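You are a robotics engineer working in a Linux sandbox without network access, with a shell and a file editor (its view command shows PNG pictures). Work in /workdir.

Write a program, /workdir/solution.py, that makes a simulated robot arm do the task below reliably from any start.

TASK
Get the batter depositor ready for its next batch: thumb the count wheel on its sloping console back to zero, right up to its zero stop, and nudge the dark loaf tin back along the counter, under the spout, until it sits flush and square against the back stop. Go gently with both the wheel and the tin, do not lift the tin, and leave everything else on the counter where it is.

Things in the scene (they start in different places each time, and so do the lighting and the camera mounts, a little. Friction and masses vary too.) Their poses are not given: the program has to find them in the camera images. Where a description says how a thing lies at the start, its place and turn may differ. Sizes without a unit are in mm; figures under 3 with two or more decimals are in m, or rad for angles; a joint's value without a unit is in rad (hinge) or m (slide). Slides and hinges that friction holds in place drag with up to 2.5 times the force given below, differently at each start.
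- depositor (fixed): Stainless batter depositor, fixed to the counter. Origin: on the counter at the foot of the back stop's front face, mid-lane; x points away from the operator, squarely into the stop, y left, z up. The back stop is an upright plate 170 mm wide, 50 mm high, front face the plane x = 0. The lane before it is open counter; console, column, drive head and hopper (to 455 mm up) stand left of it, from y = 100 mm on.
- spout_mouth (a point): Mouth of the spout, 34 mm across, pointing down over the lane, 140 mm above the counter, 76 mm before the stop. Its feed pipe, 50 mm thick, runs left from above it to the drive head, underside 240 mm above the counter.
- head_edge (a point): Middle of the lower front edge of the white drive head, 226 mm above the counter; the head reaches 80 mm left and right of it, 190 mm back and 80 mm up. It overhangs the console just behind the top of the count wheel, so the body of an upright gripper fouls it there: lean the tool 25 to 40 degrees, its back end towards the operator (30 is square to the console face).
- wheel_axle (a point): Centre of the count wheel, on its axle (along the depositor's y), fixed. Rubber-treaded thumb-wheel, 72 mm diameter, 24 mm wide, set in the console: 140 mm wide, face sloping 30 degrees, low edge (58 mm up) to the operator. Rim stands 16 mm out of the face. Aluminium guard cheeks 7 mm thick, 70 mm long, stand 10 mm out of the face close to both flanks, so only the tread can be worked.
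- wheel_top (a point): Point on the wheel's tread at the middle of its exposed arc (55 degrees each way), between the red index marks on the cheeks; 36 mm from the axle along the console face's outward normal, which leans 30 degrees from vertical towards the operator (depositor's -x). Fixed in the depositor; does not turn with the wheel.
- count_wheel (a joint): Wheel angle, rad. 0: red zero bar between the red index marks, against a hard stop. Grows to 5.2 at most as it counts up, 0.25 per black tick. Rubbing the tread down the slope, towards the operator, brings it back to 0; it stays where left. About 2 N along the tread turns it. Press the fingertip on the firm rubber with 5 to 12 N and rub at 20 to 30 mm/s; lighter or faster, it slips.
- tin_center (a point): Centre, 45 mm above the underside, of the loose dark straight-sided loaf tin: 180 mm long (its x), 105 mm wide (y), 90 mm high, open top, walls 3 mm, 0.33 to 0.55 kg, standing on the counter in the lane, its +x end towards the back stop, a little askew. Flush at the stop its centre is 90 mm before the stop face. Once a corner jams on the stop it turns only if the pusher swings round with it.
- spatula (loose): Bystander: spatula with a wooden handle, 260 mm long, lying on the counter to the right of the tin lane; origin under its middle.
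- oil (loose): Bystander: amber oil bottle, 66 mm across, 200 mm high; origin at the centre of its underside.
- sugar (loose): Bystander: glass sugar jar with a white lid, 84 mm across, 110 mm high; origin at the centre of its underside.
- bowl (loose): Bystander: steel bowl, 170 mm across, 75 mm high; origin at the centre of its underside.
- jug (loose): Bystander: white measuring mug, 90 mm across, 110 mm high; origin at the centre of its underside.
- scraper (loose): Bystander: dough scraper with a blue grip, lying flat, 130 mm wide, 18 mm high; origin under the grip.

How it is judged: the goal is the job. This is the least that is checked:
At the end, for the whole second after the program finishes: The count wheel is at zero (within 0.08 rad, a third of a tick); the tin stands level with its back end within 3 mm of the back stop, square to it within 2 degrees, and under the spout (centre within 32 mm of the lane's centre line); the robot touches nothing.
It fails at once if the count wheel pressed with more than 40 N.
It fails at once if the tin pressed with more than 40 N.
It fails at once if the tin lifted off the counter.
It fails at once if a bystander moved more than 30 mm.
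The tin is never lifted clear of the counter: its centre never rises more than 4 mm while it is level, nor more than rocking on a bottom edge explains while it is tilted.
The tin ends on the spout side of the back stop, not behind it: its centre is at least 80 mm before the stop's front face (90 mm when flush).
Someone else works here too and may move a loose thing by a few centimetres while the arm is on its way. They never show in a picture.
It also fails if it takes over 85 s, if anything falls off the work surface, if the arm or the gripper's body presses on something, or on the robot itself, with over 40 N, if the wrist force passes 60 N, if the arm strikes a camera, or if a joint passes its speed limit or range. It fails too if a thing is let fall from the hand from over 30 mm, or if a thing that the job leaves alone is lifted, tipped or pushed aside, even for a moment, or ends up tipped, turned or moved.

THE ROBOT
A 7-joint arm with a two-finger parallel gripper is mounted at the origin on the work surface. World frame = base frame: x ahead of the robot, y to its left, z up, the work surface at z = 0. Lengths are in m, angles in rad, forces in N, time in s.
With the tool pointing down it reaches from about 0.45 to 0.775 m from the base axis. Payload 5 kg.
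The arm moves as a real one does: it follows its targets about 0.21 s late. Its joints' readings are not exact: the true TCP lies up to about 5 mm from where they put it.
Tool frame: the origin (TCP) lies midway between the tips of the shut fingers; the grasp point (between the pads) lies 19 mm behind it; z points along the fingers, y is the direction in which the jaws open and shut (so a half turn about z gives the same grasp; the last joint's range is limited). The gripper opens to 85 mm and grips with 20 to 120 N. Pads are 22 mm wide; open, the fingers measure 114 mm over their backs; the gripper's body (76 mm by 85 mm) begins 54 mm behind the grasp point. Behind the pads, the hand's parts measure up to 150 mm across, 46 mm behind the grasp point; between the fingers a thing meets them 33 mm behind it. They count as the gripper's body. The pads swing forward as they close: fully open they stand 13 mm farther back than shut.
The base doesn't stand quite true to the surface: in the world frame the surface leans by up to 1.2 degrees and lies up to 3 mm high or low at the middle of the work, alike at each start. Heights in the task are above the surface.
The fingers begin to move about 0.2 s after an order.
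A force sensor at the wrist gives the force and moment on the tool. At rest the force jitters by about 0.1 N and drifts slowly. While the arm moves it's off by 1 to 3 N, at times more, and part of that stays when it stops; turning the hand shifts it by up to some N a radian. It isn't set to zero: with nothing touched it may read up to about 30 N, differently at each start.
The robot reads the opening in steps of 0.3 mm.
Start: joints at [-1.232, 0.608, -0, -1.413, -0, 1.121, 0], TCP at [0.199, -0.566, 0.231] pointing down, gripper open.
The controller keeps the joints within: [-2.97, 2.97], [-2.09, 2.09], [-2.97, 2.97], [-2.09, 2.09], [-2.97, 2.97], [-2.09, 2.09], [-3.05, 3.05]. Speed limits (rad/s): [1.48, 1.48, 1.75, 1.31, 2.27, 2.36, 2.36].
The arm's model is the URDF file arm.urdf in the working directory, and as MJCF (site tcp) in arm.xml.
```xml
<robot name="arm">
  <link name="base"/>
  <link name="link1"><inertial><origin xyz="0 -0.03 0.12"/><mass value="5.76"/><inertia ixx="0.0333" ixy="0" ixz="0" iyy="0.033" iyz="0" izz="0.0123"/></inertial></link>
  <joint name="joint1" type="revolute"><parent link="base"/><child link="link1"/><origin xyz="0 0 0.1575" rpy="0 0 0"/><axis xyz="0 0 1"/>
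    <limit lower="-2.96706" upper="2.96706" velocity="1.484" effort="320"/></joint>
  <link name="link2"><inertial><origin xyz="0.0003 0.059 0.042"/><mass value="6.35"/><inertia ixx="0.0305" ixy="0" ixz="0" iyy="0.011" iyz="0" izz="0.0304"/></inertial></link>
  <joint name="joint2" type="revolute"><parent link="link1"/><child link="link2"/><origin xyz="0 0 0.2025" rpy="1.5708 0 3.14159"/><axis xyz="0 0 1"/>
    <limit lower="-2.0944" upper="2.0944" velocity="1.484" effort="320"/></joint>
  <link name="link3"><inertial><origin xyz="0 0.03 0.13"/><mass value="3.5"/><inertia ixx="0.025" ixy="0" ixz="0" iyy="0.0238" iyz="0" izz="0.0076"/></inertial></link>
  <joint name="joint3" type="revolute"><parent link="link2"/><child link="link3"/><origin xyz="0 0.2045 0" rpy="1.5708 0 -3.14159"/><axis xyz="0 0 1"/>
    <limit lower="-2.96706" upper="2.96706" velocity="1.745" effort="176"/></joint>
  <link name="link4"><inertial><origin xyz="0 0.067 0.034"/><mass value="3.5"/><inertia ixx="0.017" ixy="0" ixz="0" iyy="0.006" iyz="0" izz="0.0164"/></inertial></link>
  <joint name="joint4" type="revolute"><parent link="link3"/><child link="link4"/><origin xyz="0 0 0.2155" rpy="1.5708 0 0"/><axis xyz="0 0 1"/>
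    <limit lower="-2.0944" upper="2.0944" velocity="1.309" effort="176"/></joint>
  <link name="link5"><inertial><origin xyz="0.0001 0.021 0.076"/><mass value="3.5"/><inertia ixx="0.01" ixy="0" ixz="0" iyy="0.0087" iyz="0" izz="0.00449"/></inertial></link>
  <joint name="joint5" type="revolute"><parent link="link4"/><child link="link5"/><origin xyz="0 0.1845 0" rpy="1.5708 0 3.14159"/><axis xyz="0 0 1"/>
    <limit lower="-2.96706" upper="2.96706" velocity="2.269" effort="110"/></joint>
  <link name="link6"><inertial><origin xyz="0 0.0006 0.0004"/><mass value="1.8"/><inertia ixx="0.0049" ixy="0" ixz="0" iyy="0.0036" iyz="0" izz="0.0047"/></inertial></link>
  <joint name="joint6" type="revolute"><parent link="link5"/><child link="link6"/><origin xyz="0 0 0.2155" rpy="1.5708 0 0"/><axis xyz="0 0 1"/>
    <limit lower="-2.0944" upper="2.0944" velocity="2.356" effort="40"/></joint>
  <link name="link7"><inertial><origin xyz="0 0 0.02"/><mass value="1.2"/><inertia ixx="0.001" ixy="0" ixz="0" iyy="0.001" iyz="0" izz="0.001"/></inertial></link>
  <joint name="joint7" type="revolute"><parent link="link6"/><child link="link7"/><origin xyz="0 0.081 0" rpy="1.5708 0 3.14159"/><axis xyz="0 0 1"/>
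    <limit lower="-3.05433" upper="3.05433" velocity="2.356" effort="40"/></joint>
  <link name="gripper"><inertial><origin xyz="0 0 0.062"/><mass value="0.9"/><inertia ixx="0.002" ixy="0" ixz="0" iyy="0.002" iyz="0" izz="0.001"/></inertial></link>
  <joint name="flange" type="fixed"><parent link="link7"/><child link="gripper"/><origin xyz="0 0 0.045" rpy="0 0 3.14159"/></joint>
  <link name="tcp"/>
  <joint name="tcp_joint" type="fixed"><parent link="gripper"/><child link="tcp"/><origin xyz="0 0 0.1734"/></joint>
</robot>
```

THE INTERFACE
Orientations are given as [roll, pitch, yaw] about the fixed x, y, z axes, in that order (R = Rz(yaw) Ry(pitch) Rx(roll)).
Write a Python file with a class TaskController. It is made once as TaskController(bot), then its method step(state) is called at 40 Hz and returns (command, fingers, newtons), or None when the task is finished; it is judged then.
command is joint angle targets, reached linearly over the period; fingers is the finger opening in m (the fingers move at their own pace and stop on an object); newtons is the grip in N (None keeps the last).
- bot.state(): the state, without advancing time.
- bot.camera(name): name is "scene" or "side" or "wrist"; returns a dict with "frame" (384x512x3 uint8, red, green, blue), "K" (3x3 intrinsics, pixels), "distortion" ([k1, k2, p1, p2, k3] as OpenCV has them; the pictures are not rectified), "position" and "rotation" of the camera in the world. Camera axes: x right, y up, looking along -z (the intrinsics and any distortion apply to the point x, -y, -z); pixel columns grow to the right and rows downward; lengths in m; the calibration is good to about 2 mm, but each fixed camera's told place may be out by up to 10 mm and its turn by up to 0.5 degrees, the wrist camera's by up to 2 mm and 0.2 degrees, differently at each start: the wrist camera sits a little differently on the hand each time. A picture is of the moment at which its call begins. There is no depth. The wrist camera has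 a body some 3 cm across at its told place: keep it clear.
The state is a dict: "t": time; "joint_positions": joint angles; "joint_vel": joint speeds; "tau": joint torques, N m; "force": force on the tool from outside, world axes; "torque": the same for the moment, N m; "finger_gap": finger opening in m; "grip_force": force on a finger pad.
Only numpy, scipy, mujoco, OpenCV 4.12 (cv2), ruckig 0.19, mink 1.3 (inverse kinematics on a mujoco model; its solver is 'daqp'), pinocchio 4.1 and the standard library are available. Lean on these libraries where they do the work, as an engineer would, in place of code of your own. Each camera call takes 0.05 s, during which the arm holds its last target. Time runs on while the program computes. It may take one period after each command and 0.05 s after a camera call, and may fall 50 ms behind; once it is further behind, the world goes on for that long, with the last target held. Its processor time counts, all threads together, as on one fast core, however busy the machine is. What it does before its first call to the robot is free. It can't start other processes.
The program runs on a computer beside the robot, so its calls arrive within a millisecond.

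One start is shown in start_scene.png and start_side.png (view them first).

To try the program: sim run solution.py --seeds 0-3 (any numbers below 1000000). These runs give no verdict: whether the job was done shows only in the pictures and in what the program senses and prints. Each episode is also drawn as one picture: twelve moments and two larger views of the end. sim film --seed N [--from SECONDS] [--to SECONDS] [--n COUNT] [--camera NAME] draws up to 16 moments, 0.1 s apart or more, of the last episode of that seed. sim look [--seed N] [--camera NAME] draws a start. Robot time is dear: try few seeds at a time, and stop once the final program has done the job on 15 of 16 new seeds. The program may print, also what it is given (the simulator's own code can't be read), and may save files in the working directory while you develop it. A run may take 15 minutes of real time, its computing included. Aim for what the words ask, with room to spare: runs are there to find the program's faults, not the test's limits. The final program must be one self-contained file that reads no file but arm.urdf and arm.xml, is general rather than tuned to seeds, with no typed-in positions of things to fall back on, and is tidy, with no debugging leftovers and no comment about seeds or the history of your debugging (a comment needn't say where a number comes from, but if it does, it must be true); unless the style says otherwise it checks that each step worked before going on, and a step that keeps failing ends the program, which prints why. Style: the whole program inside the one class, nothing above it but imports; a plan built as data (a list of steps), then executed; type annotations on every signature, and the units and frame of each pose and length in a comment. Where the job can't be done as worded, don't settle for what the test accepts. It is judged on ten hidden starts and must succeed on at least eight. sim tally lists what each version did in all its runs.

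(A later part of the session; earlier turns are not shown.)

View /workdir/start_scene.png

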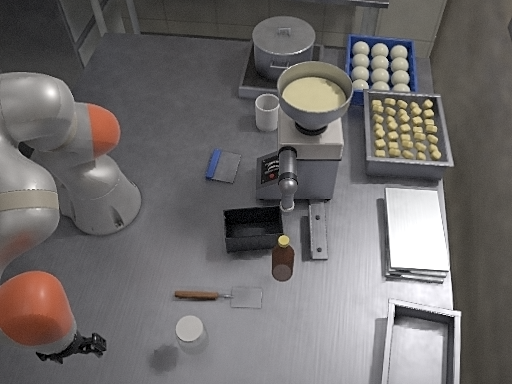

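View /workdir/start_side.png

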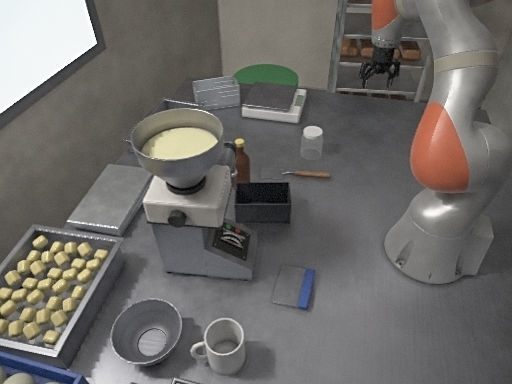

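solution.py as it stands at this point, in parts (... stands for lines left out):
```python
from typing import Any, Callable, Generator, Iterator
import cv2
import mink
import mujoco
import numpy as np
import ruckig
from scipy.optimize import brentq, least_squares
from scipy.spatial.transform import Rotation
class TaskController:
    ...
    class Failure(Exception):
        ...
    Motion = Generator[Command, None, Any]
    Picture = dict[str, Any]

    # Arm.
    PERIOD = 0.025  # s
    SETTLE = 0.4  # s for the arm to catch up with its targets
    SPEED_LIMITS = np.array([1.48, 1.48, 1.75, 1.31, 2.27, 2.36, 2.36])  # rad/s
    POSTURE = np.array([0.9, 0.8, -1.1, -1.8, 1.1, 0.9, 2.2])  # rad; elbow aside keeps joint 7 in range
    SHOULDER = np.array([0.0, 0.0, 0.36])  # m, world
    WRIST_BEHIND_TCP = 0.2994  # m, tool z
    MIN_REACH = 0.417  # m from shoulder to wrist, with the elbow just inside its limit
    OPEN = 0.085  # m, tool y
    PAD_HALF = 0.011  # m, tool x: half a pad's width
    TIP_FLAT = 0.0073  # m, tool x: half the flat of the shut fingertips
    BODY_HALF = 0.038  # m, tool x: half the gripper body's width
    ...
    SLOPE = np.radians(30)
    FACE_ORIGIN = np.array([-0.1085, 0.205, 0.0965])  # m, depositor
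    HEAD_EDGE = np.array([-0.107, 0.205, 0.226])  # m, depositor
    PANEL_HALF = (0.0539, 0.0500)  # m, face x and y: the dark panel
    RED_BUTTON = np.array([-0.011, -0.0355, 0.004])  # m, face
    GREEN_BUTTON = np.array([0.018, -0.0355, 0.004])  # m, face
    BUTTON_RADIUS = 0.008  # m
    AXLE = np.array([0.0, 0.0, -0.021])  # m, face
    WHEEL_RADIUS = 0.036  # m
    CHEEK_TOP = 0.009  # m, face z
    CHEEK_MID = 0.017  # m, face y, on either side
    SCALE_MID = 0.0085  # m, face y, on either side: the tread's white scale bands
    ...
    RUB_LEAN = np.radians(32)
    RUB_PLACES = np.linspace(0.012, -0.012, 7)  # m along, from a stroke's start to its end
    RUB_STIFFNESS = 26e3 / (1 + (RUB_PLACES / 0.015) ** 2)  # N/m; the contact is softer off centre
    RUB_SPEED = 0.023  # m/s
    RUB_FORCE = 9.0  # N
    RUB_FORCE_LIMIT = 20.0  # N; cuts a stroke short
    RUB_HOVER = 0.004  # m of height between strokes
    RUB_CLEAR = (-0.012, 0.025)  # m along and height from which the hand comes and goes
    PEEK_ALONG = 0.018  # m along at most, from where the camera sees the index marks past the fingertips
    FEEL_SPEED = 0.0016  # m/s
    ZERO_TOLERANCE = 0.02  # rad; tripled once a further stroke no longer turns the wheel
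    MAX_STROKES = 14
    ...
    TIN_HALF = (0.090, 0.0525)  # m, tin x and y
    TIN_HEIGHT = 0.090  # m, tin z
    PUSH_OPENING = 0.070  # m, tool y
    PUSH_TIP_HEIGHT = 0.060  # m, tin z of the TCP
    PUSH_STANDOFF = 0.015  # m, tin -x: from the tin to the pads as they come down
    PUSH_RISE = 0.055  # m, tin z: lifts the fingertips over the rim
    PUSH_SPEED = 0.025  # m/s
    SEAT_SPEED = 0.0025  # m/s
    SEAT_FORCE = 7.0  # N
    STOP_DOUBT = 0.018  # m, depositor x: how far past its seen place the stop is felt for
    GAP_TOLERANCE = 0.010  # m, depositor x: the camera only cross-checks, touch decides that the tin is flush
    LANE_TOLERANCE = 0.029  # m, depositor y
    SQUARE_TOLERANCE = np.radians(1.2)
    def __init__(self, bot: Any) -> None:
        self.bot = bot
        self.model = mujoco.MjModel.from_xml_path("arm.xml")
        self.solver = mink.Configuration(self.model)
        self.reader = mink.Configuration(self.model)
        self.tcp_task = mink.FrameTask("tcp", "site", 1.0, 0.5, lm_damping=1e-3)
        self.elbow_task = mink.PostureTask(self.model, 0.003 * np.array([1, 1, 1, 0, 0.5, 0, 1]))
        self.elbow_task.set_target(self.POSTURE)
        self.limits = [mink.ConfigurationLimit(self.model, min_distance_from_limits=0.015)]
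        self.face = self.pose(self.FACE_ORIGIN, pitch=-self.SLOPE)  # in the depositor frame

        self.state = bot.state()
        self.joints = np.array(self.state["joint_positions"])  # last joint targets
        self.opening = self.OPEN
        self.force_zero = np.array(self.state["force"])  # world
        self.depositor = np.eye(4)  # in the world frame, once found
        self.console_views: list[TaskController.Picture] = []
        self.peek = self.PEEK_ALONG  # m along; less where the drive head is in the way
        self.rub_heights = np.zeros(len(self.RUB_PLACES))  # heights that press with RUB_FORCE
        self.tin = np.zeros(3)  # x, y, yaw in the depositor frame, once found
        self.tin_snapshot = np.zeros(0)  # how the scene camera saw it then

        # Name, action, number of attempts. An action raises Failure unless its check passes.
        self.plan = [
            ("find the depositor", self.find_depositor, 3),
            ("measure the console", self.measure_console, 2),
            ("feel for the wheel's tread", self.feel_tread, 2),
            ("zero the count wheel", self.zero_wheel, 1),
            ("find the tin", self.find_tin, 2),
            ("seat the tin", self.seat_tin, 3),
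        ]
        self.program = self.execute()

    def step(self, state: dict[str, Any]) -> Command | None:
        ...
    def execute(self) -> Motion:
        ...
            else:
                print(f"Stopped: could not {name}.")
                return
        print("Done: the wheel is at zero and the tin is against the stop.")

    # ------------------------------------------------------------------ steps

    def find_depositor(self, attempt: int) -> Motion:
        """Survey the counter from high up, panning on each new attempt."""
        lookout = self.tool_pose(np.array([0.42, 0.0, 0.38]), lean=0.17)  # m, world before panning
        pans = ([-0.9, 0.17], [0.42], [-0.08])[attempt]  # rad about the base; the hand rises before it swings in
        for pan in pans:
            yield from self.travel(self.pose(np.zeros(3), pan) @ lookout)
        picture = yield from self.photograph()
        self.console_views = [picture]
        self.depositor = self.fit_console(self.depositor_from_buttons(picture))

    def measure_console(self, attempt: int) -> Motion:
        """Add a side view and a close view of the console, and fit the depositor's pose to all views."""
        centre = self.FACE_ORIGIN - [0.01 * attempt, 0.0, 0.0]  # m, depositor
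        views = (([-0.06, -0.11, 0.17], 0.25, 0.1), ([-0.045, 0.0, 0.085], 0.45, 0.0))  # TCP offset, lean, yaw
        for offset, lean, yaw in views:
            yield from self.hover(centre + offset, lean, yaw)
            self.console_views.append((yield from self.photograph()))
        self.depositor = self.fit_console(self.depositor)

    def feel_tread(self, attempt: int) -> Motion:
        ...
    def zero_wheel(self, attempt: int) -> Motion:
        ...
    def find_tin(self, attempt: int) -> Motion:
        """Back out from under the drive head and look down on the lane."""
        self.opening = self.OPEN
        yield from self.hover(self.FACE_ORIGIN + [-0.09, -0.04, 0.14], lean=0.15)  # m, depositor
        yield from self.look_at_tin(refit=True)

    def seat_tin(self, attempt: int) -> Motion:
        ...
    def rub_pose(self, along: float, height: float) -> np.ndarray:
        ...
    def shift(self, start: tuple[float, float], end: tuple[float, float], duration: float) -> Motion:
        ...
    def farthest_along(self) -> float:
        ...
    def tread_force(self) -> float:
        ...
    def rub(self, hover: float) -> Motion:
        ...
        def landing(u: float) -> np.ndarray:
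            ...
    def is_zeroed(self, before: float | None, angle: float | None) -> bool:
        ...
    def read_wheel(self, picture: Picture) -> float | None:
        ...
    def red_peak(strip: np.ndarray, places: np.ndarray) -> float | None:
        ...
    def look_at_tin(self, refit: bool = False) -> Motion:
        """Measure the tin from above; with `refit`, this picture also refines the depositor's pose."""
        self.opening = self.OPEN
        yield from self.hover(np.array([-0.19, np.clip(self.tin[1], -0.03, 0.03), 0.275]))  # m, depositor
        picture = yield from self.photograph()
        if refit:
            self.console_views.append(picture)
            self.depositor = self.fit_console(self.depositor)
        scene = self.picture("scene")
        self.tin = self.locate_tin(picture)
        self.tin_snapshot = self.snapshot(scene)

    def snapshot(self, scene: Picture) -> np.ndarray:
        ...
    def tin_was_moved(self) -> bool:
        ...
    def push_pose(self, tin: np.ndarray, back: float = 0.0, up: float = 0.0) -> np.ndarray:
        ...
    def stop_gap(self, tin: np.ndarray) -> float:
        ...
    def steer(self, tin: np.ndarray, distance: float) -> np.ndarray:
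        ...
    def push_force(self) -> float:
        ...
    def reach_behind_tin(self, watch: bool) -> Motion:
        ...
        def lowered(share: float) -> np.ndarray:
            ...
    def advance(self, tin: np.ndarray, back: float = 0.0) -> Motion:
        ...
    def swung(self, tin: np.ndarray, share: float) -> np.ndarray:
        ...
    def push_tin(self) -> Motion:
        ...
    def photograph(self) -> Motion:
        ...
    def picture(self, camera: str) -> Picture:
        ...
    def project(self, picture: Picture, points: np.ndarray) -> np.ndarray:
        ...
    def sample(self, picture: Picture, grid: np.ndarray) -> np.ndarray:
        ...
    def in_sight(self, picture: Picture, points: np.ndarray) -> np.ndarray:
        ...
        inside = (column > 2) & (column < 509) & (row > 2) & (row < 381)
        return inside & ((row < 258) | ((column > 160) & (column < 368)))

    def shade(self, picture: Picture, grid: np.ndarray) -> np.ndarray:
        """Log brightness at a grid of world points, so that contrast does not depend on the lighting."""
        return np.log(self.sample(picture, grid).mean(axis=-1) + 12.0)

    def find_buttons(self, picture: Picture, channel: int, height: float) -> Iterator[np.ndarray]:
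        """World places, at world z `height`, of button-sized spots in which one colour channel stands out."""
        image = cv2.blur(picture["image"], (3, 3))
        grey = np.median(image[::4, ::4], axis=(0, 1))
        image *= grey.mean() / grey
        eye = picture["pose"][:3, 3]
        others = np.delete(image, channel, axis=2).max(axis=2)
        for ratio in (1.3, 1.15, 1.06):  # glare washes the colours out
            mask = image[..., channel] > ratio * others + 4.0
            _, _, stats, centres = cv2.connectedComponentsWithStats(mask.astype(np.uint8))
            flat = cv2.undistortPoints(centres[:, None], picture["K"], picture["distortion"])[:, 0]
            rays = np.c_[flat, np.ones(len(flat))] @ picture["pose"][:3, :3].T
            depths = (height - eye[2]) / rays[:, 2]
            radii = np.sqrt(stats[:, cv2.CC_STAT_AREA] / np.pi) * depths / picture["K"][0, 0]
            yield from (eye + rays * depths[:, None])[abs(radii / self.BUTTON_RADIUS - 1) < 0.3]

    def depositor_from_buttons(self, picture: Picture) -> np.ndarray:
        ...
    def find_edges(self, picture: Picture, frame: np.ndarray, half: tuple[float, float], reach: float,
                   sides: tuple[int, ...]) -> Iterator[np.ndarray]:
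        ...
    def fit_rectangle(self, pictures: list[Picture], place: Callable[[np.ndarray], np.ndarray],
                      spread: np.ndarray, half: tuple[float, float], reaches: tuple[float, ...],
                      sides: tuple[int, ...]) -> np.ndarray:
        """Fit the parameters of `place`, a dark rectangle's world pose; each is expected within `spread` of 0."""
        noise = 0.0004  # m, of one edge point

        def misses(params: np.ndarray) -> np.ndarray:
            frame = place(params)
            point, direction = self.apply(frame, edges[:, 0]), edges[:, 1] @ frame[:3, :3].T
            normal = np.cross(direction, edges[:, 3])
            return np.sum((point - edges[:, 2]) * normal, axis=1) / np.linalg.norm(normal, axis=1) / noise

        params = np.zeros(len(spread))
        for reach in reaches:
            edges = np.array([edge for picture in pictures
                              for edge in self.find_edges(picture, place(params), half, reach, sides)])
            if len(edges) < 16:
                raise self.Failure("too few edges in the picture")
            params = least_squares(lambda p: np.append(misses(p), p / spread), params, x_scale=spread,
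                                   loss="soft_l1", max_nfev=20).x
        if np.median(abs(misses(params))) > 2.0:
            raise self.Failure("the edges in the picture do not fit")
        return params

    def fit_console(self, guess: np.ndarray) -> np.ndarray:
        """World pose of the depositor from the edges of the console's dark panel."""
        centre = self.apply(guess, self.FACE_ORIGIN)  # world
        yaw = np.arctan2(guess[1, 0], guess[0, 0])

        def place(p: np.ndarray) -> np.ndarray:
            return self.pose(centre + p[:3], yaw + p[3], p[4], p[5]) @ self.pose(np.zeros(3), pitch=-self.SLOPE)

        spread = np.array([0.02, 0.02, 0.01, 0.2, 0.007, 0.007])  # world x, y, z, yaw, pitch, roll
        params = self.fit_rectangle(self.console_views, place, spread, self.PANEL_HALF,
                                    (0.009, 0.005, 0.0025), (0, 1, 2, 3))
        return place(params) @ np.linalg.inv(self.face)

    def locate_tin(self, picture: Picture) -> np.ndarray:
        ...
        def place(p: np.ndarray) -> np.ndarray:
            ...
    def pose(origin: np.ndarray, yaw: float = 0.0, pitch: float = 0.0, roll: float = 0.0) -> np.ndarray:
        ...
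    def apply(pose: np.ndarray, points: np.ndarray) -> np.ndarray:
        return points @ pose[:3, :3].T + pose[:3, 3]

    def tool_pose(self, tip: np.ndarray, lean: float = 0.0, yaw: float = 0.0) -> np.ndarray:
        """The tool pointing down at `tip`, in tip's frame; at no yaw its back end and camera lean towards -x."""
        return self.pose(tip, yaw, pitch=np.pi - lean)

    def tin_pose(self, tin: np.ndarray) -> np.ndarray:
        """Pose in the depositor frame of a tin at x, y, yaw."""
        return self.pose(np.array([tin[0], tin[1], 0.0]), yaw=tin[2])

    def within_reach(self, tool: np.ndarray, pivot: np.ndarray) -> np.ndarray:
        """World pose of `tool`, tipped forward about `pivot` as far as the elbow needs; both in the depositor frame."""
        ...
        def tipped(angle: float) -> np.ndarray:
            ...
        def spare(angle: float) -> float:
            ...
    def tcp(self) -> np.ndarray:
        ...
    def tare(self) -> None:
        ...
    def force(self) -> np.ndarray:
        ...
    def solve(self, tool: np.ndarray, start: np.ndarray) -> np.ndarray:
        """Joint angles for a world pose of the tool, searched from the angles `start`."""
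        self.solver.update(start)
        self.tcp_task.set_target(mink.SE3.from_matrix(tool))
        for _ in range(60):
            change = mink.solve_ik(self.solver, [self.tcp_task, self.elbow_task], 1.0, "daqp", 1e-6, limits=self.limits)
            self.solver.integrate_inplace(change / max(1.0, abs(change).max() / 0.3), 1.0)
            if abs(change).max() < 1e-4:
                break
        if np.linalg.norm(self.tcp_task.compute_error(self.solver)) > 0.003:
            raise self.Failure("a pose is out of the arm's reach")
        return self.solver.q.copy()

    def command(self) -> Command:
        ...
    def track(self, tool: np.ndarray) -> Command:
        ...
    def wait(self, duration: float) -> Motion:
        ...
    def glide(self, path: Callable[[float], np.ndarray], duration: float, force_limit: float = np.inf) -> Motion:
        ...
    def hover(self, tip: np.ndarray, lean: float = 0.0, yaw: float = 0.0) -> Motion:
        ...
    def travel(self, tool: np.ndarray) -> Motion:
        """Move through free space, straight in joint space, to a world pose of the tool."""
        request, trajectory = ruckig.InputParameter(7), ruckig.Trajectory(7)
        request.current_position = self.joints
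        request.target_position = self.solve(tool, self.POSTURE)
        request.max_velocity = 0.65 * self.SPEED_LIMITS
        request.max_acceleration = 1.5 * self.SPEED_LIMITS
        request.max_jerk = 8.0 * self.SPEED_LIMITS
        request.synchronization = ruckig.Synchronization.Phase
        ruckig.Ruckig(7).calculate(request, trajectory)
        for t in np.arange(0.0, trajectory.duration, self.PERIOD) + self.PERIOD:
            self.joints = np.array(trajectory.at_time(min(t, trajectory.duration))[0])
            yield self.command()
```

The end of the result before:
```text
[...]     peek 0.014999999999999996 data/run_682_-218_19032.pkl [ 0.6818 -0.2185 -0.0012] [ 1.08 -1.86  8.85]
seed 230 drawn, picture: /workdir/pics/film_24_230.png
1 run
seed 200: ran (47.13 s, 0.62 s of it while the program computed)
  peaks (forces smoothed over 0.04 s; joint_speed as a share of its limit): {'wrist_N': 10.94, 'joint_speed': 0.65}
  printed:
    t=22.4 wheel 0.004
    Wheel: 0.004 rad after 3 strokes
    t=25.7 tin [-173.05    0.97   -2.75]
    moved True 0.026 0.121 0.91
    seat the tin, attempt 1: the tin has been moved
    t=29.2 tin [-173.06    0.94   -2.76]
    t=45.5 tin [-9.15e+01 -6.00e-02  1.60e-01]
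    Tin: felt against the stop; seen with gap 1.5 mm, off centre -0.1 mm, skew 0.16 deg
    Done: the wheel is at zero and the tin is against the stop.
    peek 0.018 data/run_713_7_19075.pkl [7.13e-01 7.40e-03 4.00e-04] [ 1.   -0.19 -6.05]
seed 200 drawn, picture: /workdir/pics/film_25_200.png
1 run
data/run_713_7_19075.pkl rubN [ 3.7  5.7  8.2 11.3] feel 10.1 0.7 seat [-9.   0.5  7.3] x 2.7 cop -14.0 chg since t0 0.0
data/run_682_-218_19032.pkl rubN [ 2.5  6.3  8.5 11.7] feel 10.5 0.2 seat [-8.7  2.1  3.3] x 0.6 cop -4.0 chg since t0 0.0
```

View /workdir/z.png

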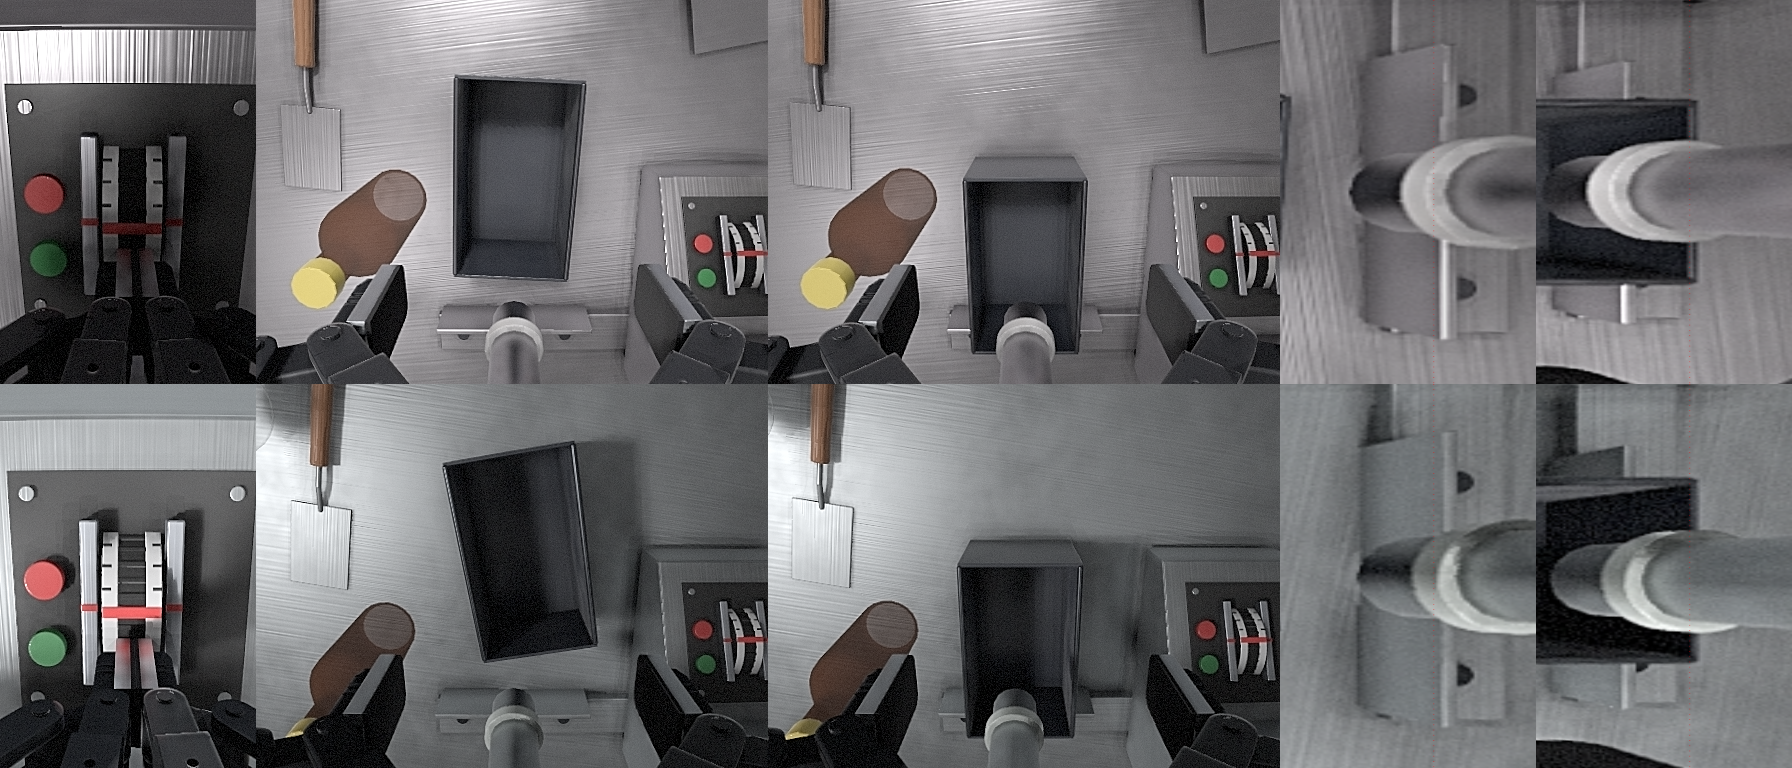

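```bash
cd /workdir; python - <<'E'
s=open('solution.py').read()
def rep(a,b):
    global s
    assert a in s,a
    s=s.replace(a,b)
rep("    POSTURE = np.array([0.9, 0.8, -1.1, -1.8, 1.1, 0.9, 2.2])  # rad; elbow aside keeps joint 7 in range\n","""    ELBOW_LEFT = np.array([0.9, 0.8, -1.1, -1.8, 1.1, 0.9, 2.2])  # rad; an elbow swung aside keeps joint 7 in range
    ELBOW_RIGHT = np.array([-0.55, 0.7, 0.85, -1.8, -0.9, 0.8, -2.2])  # rad
    ELBOW_SWITCH = -0.07  # m, world y: for work further right than this, the elbow goes left
""")
rep("        self.elbow_task.set_target(self.POSTURE)\n","")
rep("        self.opening = self.OPEN\n        self.force_zero","        self.posture = self.joints  # joint angles that the inverse kinematics keeps near\n        self.opening = self.OPEN\n        self.force_zero")
rep("self.solve(tool, self.POSTURE)","self.solve(tool, self.posture)")
rep("        self.tcp_task.set_target(mink","        self.elbow_task.set_target(self.posture)\n        self.tcp_task.set_target(mink")
rep('''            ("find the depositor"''','''            ("raise the hand", self.raise_hand, 1),
            ("find the depositor"''')
i=s.index("    def find_depositor");j=s.index("    def measure_console")
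s=s[:i]+'''    def raise_hand(self, attempt: int) -> Motion:
        """Choose the elbow's side by where the work lies, and rise above everything on the counter."""
        rightwards = self.darkest_place(self.picture("scene"))[1] < self.ELBOW_SWITCH
        self.posture = self.ELBOW_LEFT if rightwards else self.ELBOW_RIGHT
        yield from self.travel(self.lookout(-0.9))

    def find_depositor(self, attempt: int) -> Motion:
        """Survey the counter from high up, panning on each new attempt."""
        yield from self.travel(self.lookout((0.17, 0.42, -0.08)[attempt]))
        picture = yield from self.photograph()
        self.depositor = self.fit_console([picture], self.depositor_from_buttons(picture))

'''+s[j:]
rep('''"""Add a side view and a close view of the console, and fit the depositor's pose to all views."""''','''"""Fit the depositor's pose to a side view and a close view of the console."""''')
rep("        for offset, lean, yaw in views:","        self.console_views = []\n        for offset, lean, yaw in views:")
s=s.replace("self.fit_console(self.depositor)","self.fit_console(self.console_views, self.depositor)")
rep("def fit_console(self, guess","def fit_console(self, pictures: list[Picture], guess")
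rep("""self.fit_rectangle(self.console_views, place, spread, self.PANEL_HALF,
                                    (0.009""","""self.fit_rectangle(pictures, place, spread, self.PANEL_HALF, (0.009""")
rep('''    def find_buttons(''','''    def darkest_place(self, scene: Picture) -> np.ndarray:
        """Rough world x, y of the tin: the patch of its size that is darkest against its surroundings."""
        xs, ys = np.arange(0.25, 0.70, 0.005), np.arange(-0.40, 0.30, 0.005)  # m, world: the arm's work area
        shade = self.shade(scene, np.stack(np.broadcast_arrays(xs[:, None], ys, self.TIN_HEIGHT / 2), axis=-1))
        contrast = cv2.blur(shade, (21, 31)) - 0.5 * cv2.blur(shade, (51, 61))
        row, column = np.unravel_index(contrast.argmin(), contrast.shape)
        return np.array([xs[row], ys[column]])

    def find_buttons(''')
rep('''    def tin_pose(''','''    def lookout(self, pan: float) -> np.ndarray:
        """World pose of the tool high up and near the base, facing `pan` round from straight ahead."""
        return self.pose(np.zeros(3), pan) @ self.tool_pose(np.array([0.42, 0.0, 0.38]), lean=0.17)

    def tin_pose(''')
open('solution.py','w').write(s)
E
cat > dev/t9.py <<'E'
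from dev.an import *
import solution
f4=lambda p:dict(p,image=p['image'].astype('f4'))
ls=solution.least_squares;last=[]
def spy(*a,**k): r=ls(*a,**k);last.append(np.median(abs(r.fun)));return r
solution.least_squares=spy
for f in sorted(glob.glob('data/run*')):
    r=pickle.load(open(f,'rb'))
    if not r.get('D0') is not None: continue
    s=mk();D=r['D'];L=r['L'];print(f[5:],s.darkest_place(f4(r['S'][0])).round(2),end=' ')
    ph=lambda p:min(L,key=lambda l:abs(l['t']-p['t']+.1))['ph']
    M=[f4(p) for p in r['P'] if 'measure_console' in ph(p)][:2];T=[f4(p) for p in r['P'] if 'find_tin' in ph(p)][:1]
    for V in ([f4(r['P'][0])]+M,M,M+T):
        try: g=s.fit_console(V,D);print(show(g)[3:].round(1),(show(g@s.face)-show(D@s.face))[:3].round(1),round(last[-1],1),end=' | ')
        except s.Failure: print('FAIL',round(last[-1],1),end=' | ')
    print()
p=f4(r['S'][0]);I=[]
for f in open('dev/looks.txt'):
    im=cv2.imread(f.strip());q=s.darkest_place(dict(p,image=im[...,::-1].astype('f4')));u=s.project(p,np.r_[q,.045]);cv2.circle(im,u.astype(int).tolist(),5,(0,0,255),-1);cv2.putText(im,f'{q[1]:.2f}',(150,150),0,.5,(0,255,255));I.append(im[130:330,140:380])
cv2.imwrite('z.png',cv2.vconcat([cv2.hconcat(I[k:k+6]) for k in range(0,36,6)]))
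E
python -m dev.t9
```

View /workdir/z.png

```text
run_635_-142_18898.pkl [ 0.45 -0.1 ] [ 0.1 -0.  -4.4] [-0.3  0.   0.2] 0.7 | [ 0.2  0.2 -4.4] [-0.1 -0.2  0.3] 0.4 | [ 0.3  0.1 -4.3] [ 0.1 -0.2  0.1] 0.5 | 
run_675_-221_18927.pkl [ 0.49 -0.22] [0.4 0.1 8.5] [-0.4 -0.1  0.3] 0.9 | [-0.1  0.6  8.2] [-0.4 -0.5  0.9] 0.6 | [0.1 0.1 8.5] [-0.  -0.4  0.5] 0.7 | 
run_682_-218_19032.pkl [ 0.49 -0.22] FAIL 1.9 | [ 0.5 -0.2  8.5] [-0.3 -0.4  1.3] 0.6 | [ 1.  -0.1  9.1] [ 0.6 -0.2  0.8] 1.0 | 
run_694_-61_18263.pkl [ 0.53 -0.02] [ 0.4 -0.8 -2.8] [-0.2  0.   0.1] 0.5 | [ 0.4 -0.3 -2.8] [ 0.1 -0.1  0.5] 0.5 | [ 0.6 -0.4 -2.7] [ 0.4 -0.1  0.4] 0.6 | 
run_698_42_18186.pkl [0.51 0.05] [-0.3 -0.3  7.5] [-0.1  0.   0.2] 0.7 | [-0.1 -0.   7.6] [ 0.1 -0.   0.4] 0.5 | [ 0.2 -0.2  7.8] [ 0.3 -0.   0.2] 0.7 | 
run_703_13_18267.pkl [0.49 0.05] [ 0.4 -0.8 -2. ] [-0.2  0.   0. ] 0.7 | [ 0.4 -0.2 -1.9] [0.2 0.  0.6] 0.7 | [ 0.6 -0.3 -1.8] [0.5 0.  0.5] 0.9 | 
run_713_7_19075.pkl [0.54 0.05] [ 0.7 -0.  -6.3] [-0.3  0.   0.3] 0.6 | [ 1.1 -0.4 -6.1] [-0.5 -0.1 -0.1] 0.5 | [ 1.3 -0.6 -5.9] [-0.1 -0.1 -0.4] 0.6 | 
run_717_-82_18269.pkl [ 0.51 -0.06] [ 0.2 -1.   0.9] [-0.3 -0.   0.1] 0.7 | [ 0.3 -0.3  1. ] [ 0.1 -0.   0.5] 0.5 | [ 0.4 -0.4  1.1] [0.4 0.  0.3] 0.6 | 
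run_727_15_18264.pkl [0.52 0.05] [ 0.7 -0.9 -4.4] [ 0.1  0.1 -0.9] 1.0 | [ 0.5 -0.4 -4.5] [0.2 0.2 0.1] 0.7 | [ 0.5 -0.3 -4.6] [0.6 0.2 0. ] 0.6 | 
Traceback (most recent call last):
  File "/workdir/dev/t9.py", line 17, in <module>
    p=f4(r['S'][0]);I=[]
         ~^^^^^
KeyError: 'S'
```

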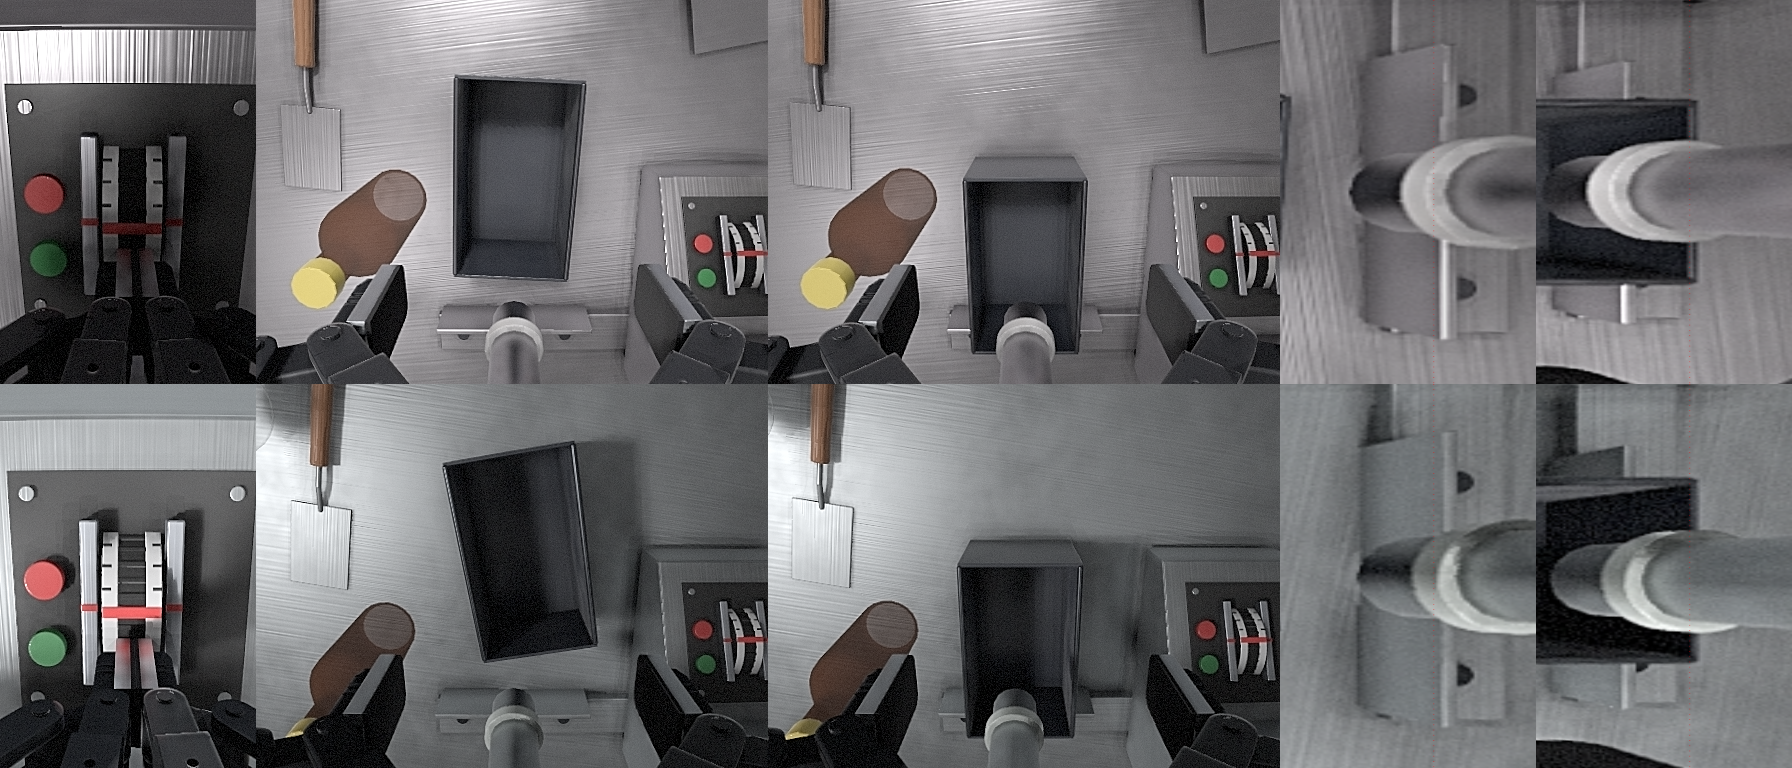

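```bash
cd /workdir; sed -i 's/ELBOW_SWITCH = -0.07/ELBOW_SWITCH = -0.04/; s/abs(misses(params))) > 2.0/abs(misses(params))) > 3.0/' solution.py; sed -i "s/^p=f4(r\['S'\]\[0\])/r=pickle.load(open('data\/run_703_13_18267.pkl','rb'));p=f4(r['S'][0])/" dev/t9.py; python -m dev.t9 >/dev/null; awk 'length>120{print FNR": "length}' solution.py
```

View /workdir/z.png

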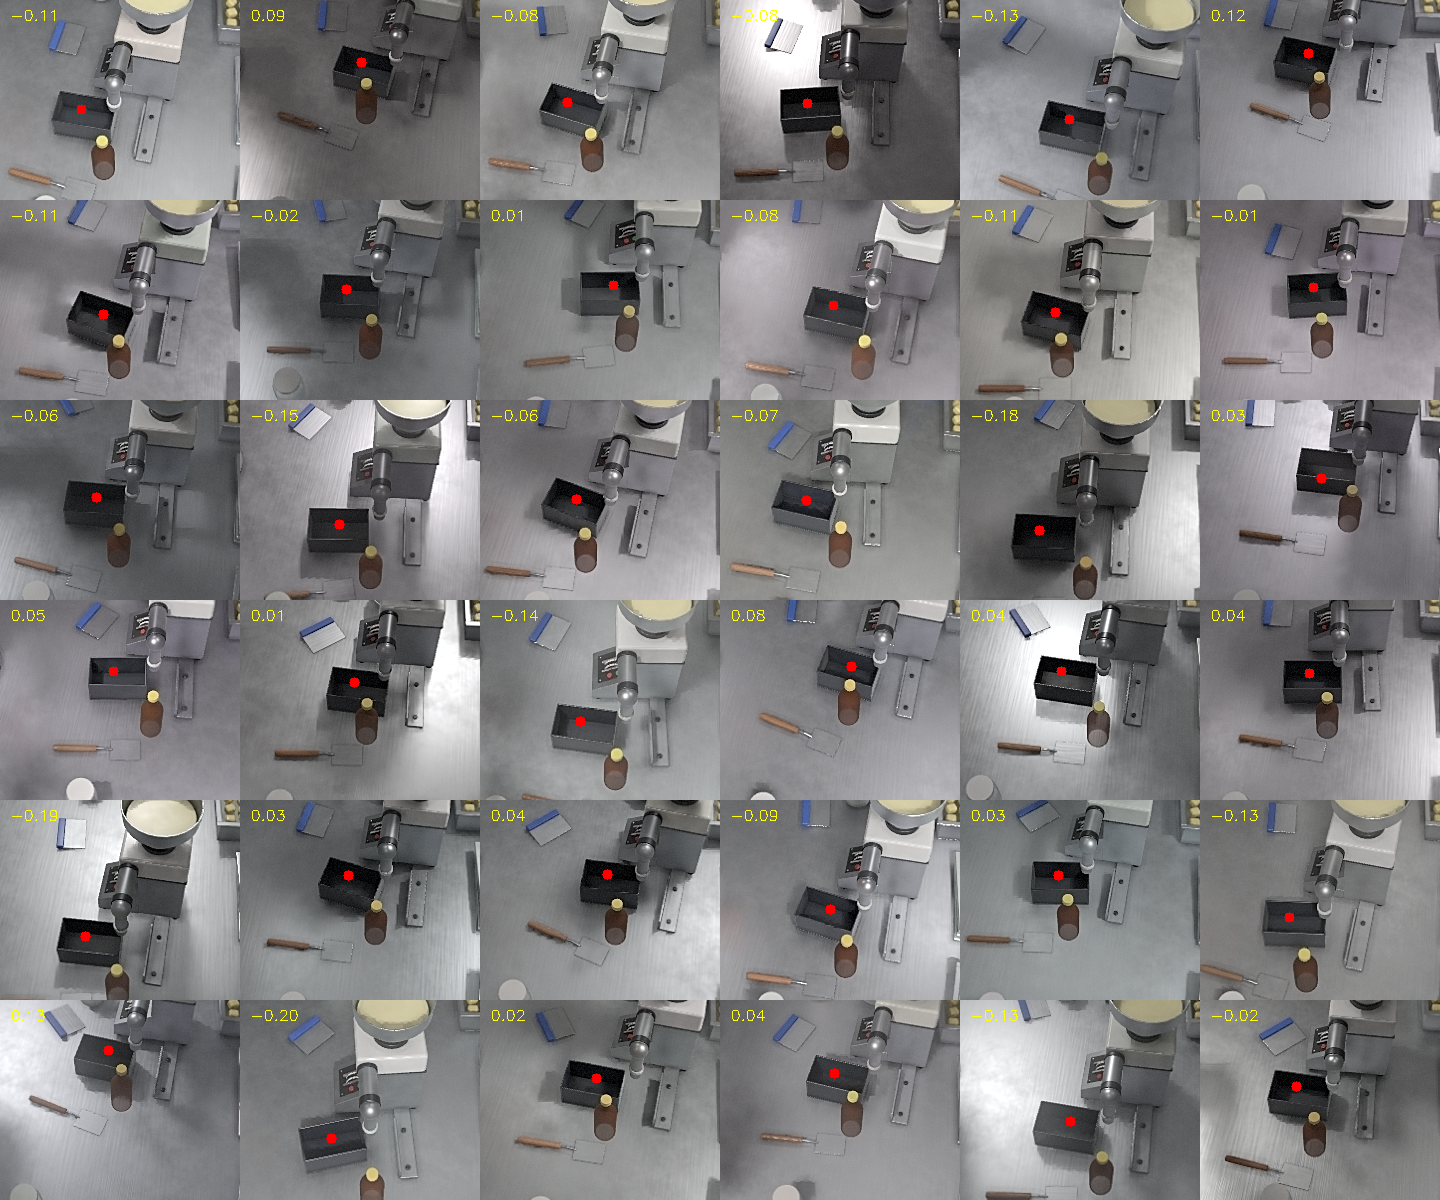

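```bash
cd /workdir; sim run solution.py --seeds 300-303 | grep -v drawn
```

```text
seed 300: ran (45.94 s, 0.37 s of it while the program computed)
  peaks (forces smoothed over 0.04 s; joint_speed as a share of its limit): {'wrist_N': 13.14, 'joint_speed': 0.65}
  printed:
    Wheel: -0.000 rad after 3 strokes
    Tin: felt against the stop; seen with gap 0.1 mm, off centre -3.6 mm, skew -0.02 deg
    Done: the wheel is at zero and the tin is against the stop.
seed 301: ran (46.13 s, 0.38 s of it while the program computed)
  peaks (forces smoothed over 0.04 s; joint_speed as a share of its limit): {'wrist_N': 11.55, 'joint_speed': 0.65}
  printed:
    Wheel: 0.002 rad after 4 strokes
    Tin: felt against the stop; seen with gap 1.6 mm, off centre -0.8 mm, skew 0.27 deg
    Done: the wheel is at zero and the tin is against the stop.
seed 302: ran (50.94 s, 0.39 s of it while the program computed)
  peaks (forces smoothed over 0.04 s; joint_speed as a share of its limit): {'wrist_N': 15.52, 'joint_speed': 0.65}
  printed:
    Wheel: 0.005 rad after 5 strokes
    Tin: felt against the stop; seen with gap -0.2 mm, off centre -1.3 mm, skew 0.04 deg
    Done: the wheel is at zero and the tin is against the stop.
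seed 303: ran (49.78 s, 0.36 s of it while the program computed)
  peaks (forces smoothed over 0.04 s; joint_speed as a share of its limit): {'wrist_N': 11.31, 'joint_speed': 0.65}
  printed:
    Wheel: 0.001 rad after 5 strokes
    Tin: felt against the stop; seen with gap 1.6 mm, off centre -2.6 mm, skew -0.06 deg
    Done: the wheel is at zero and the tin is against the stop.
4 run
```

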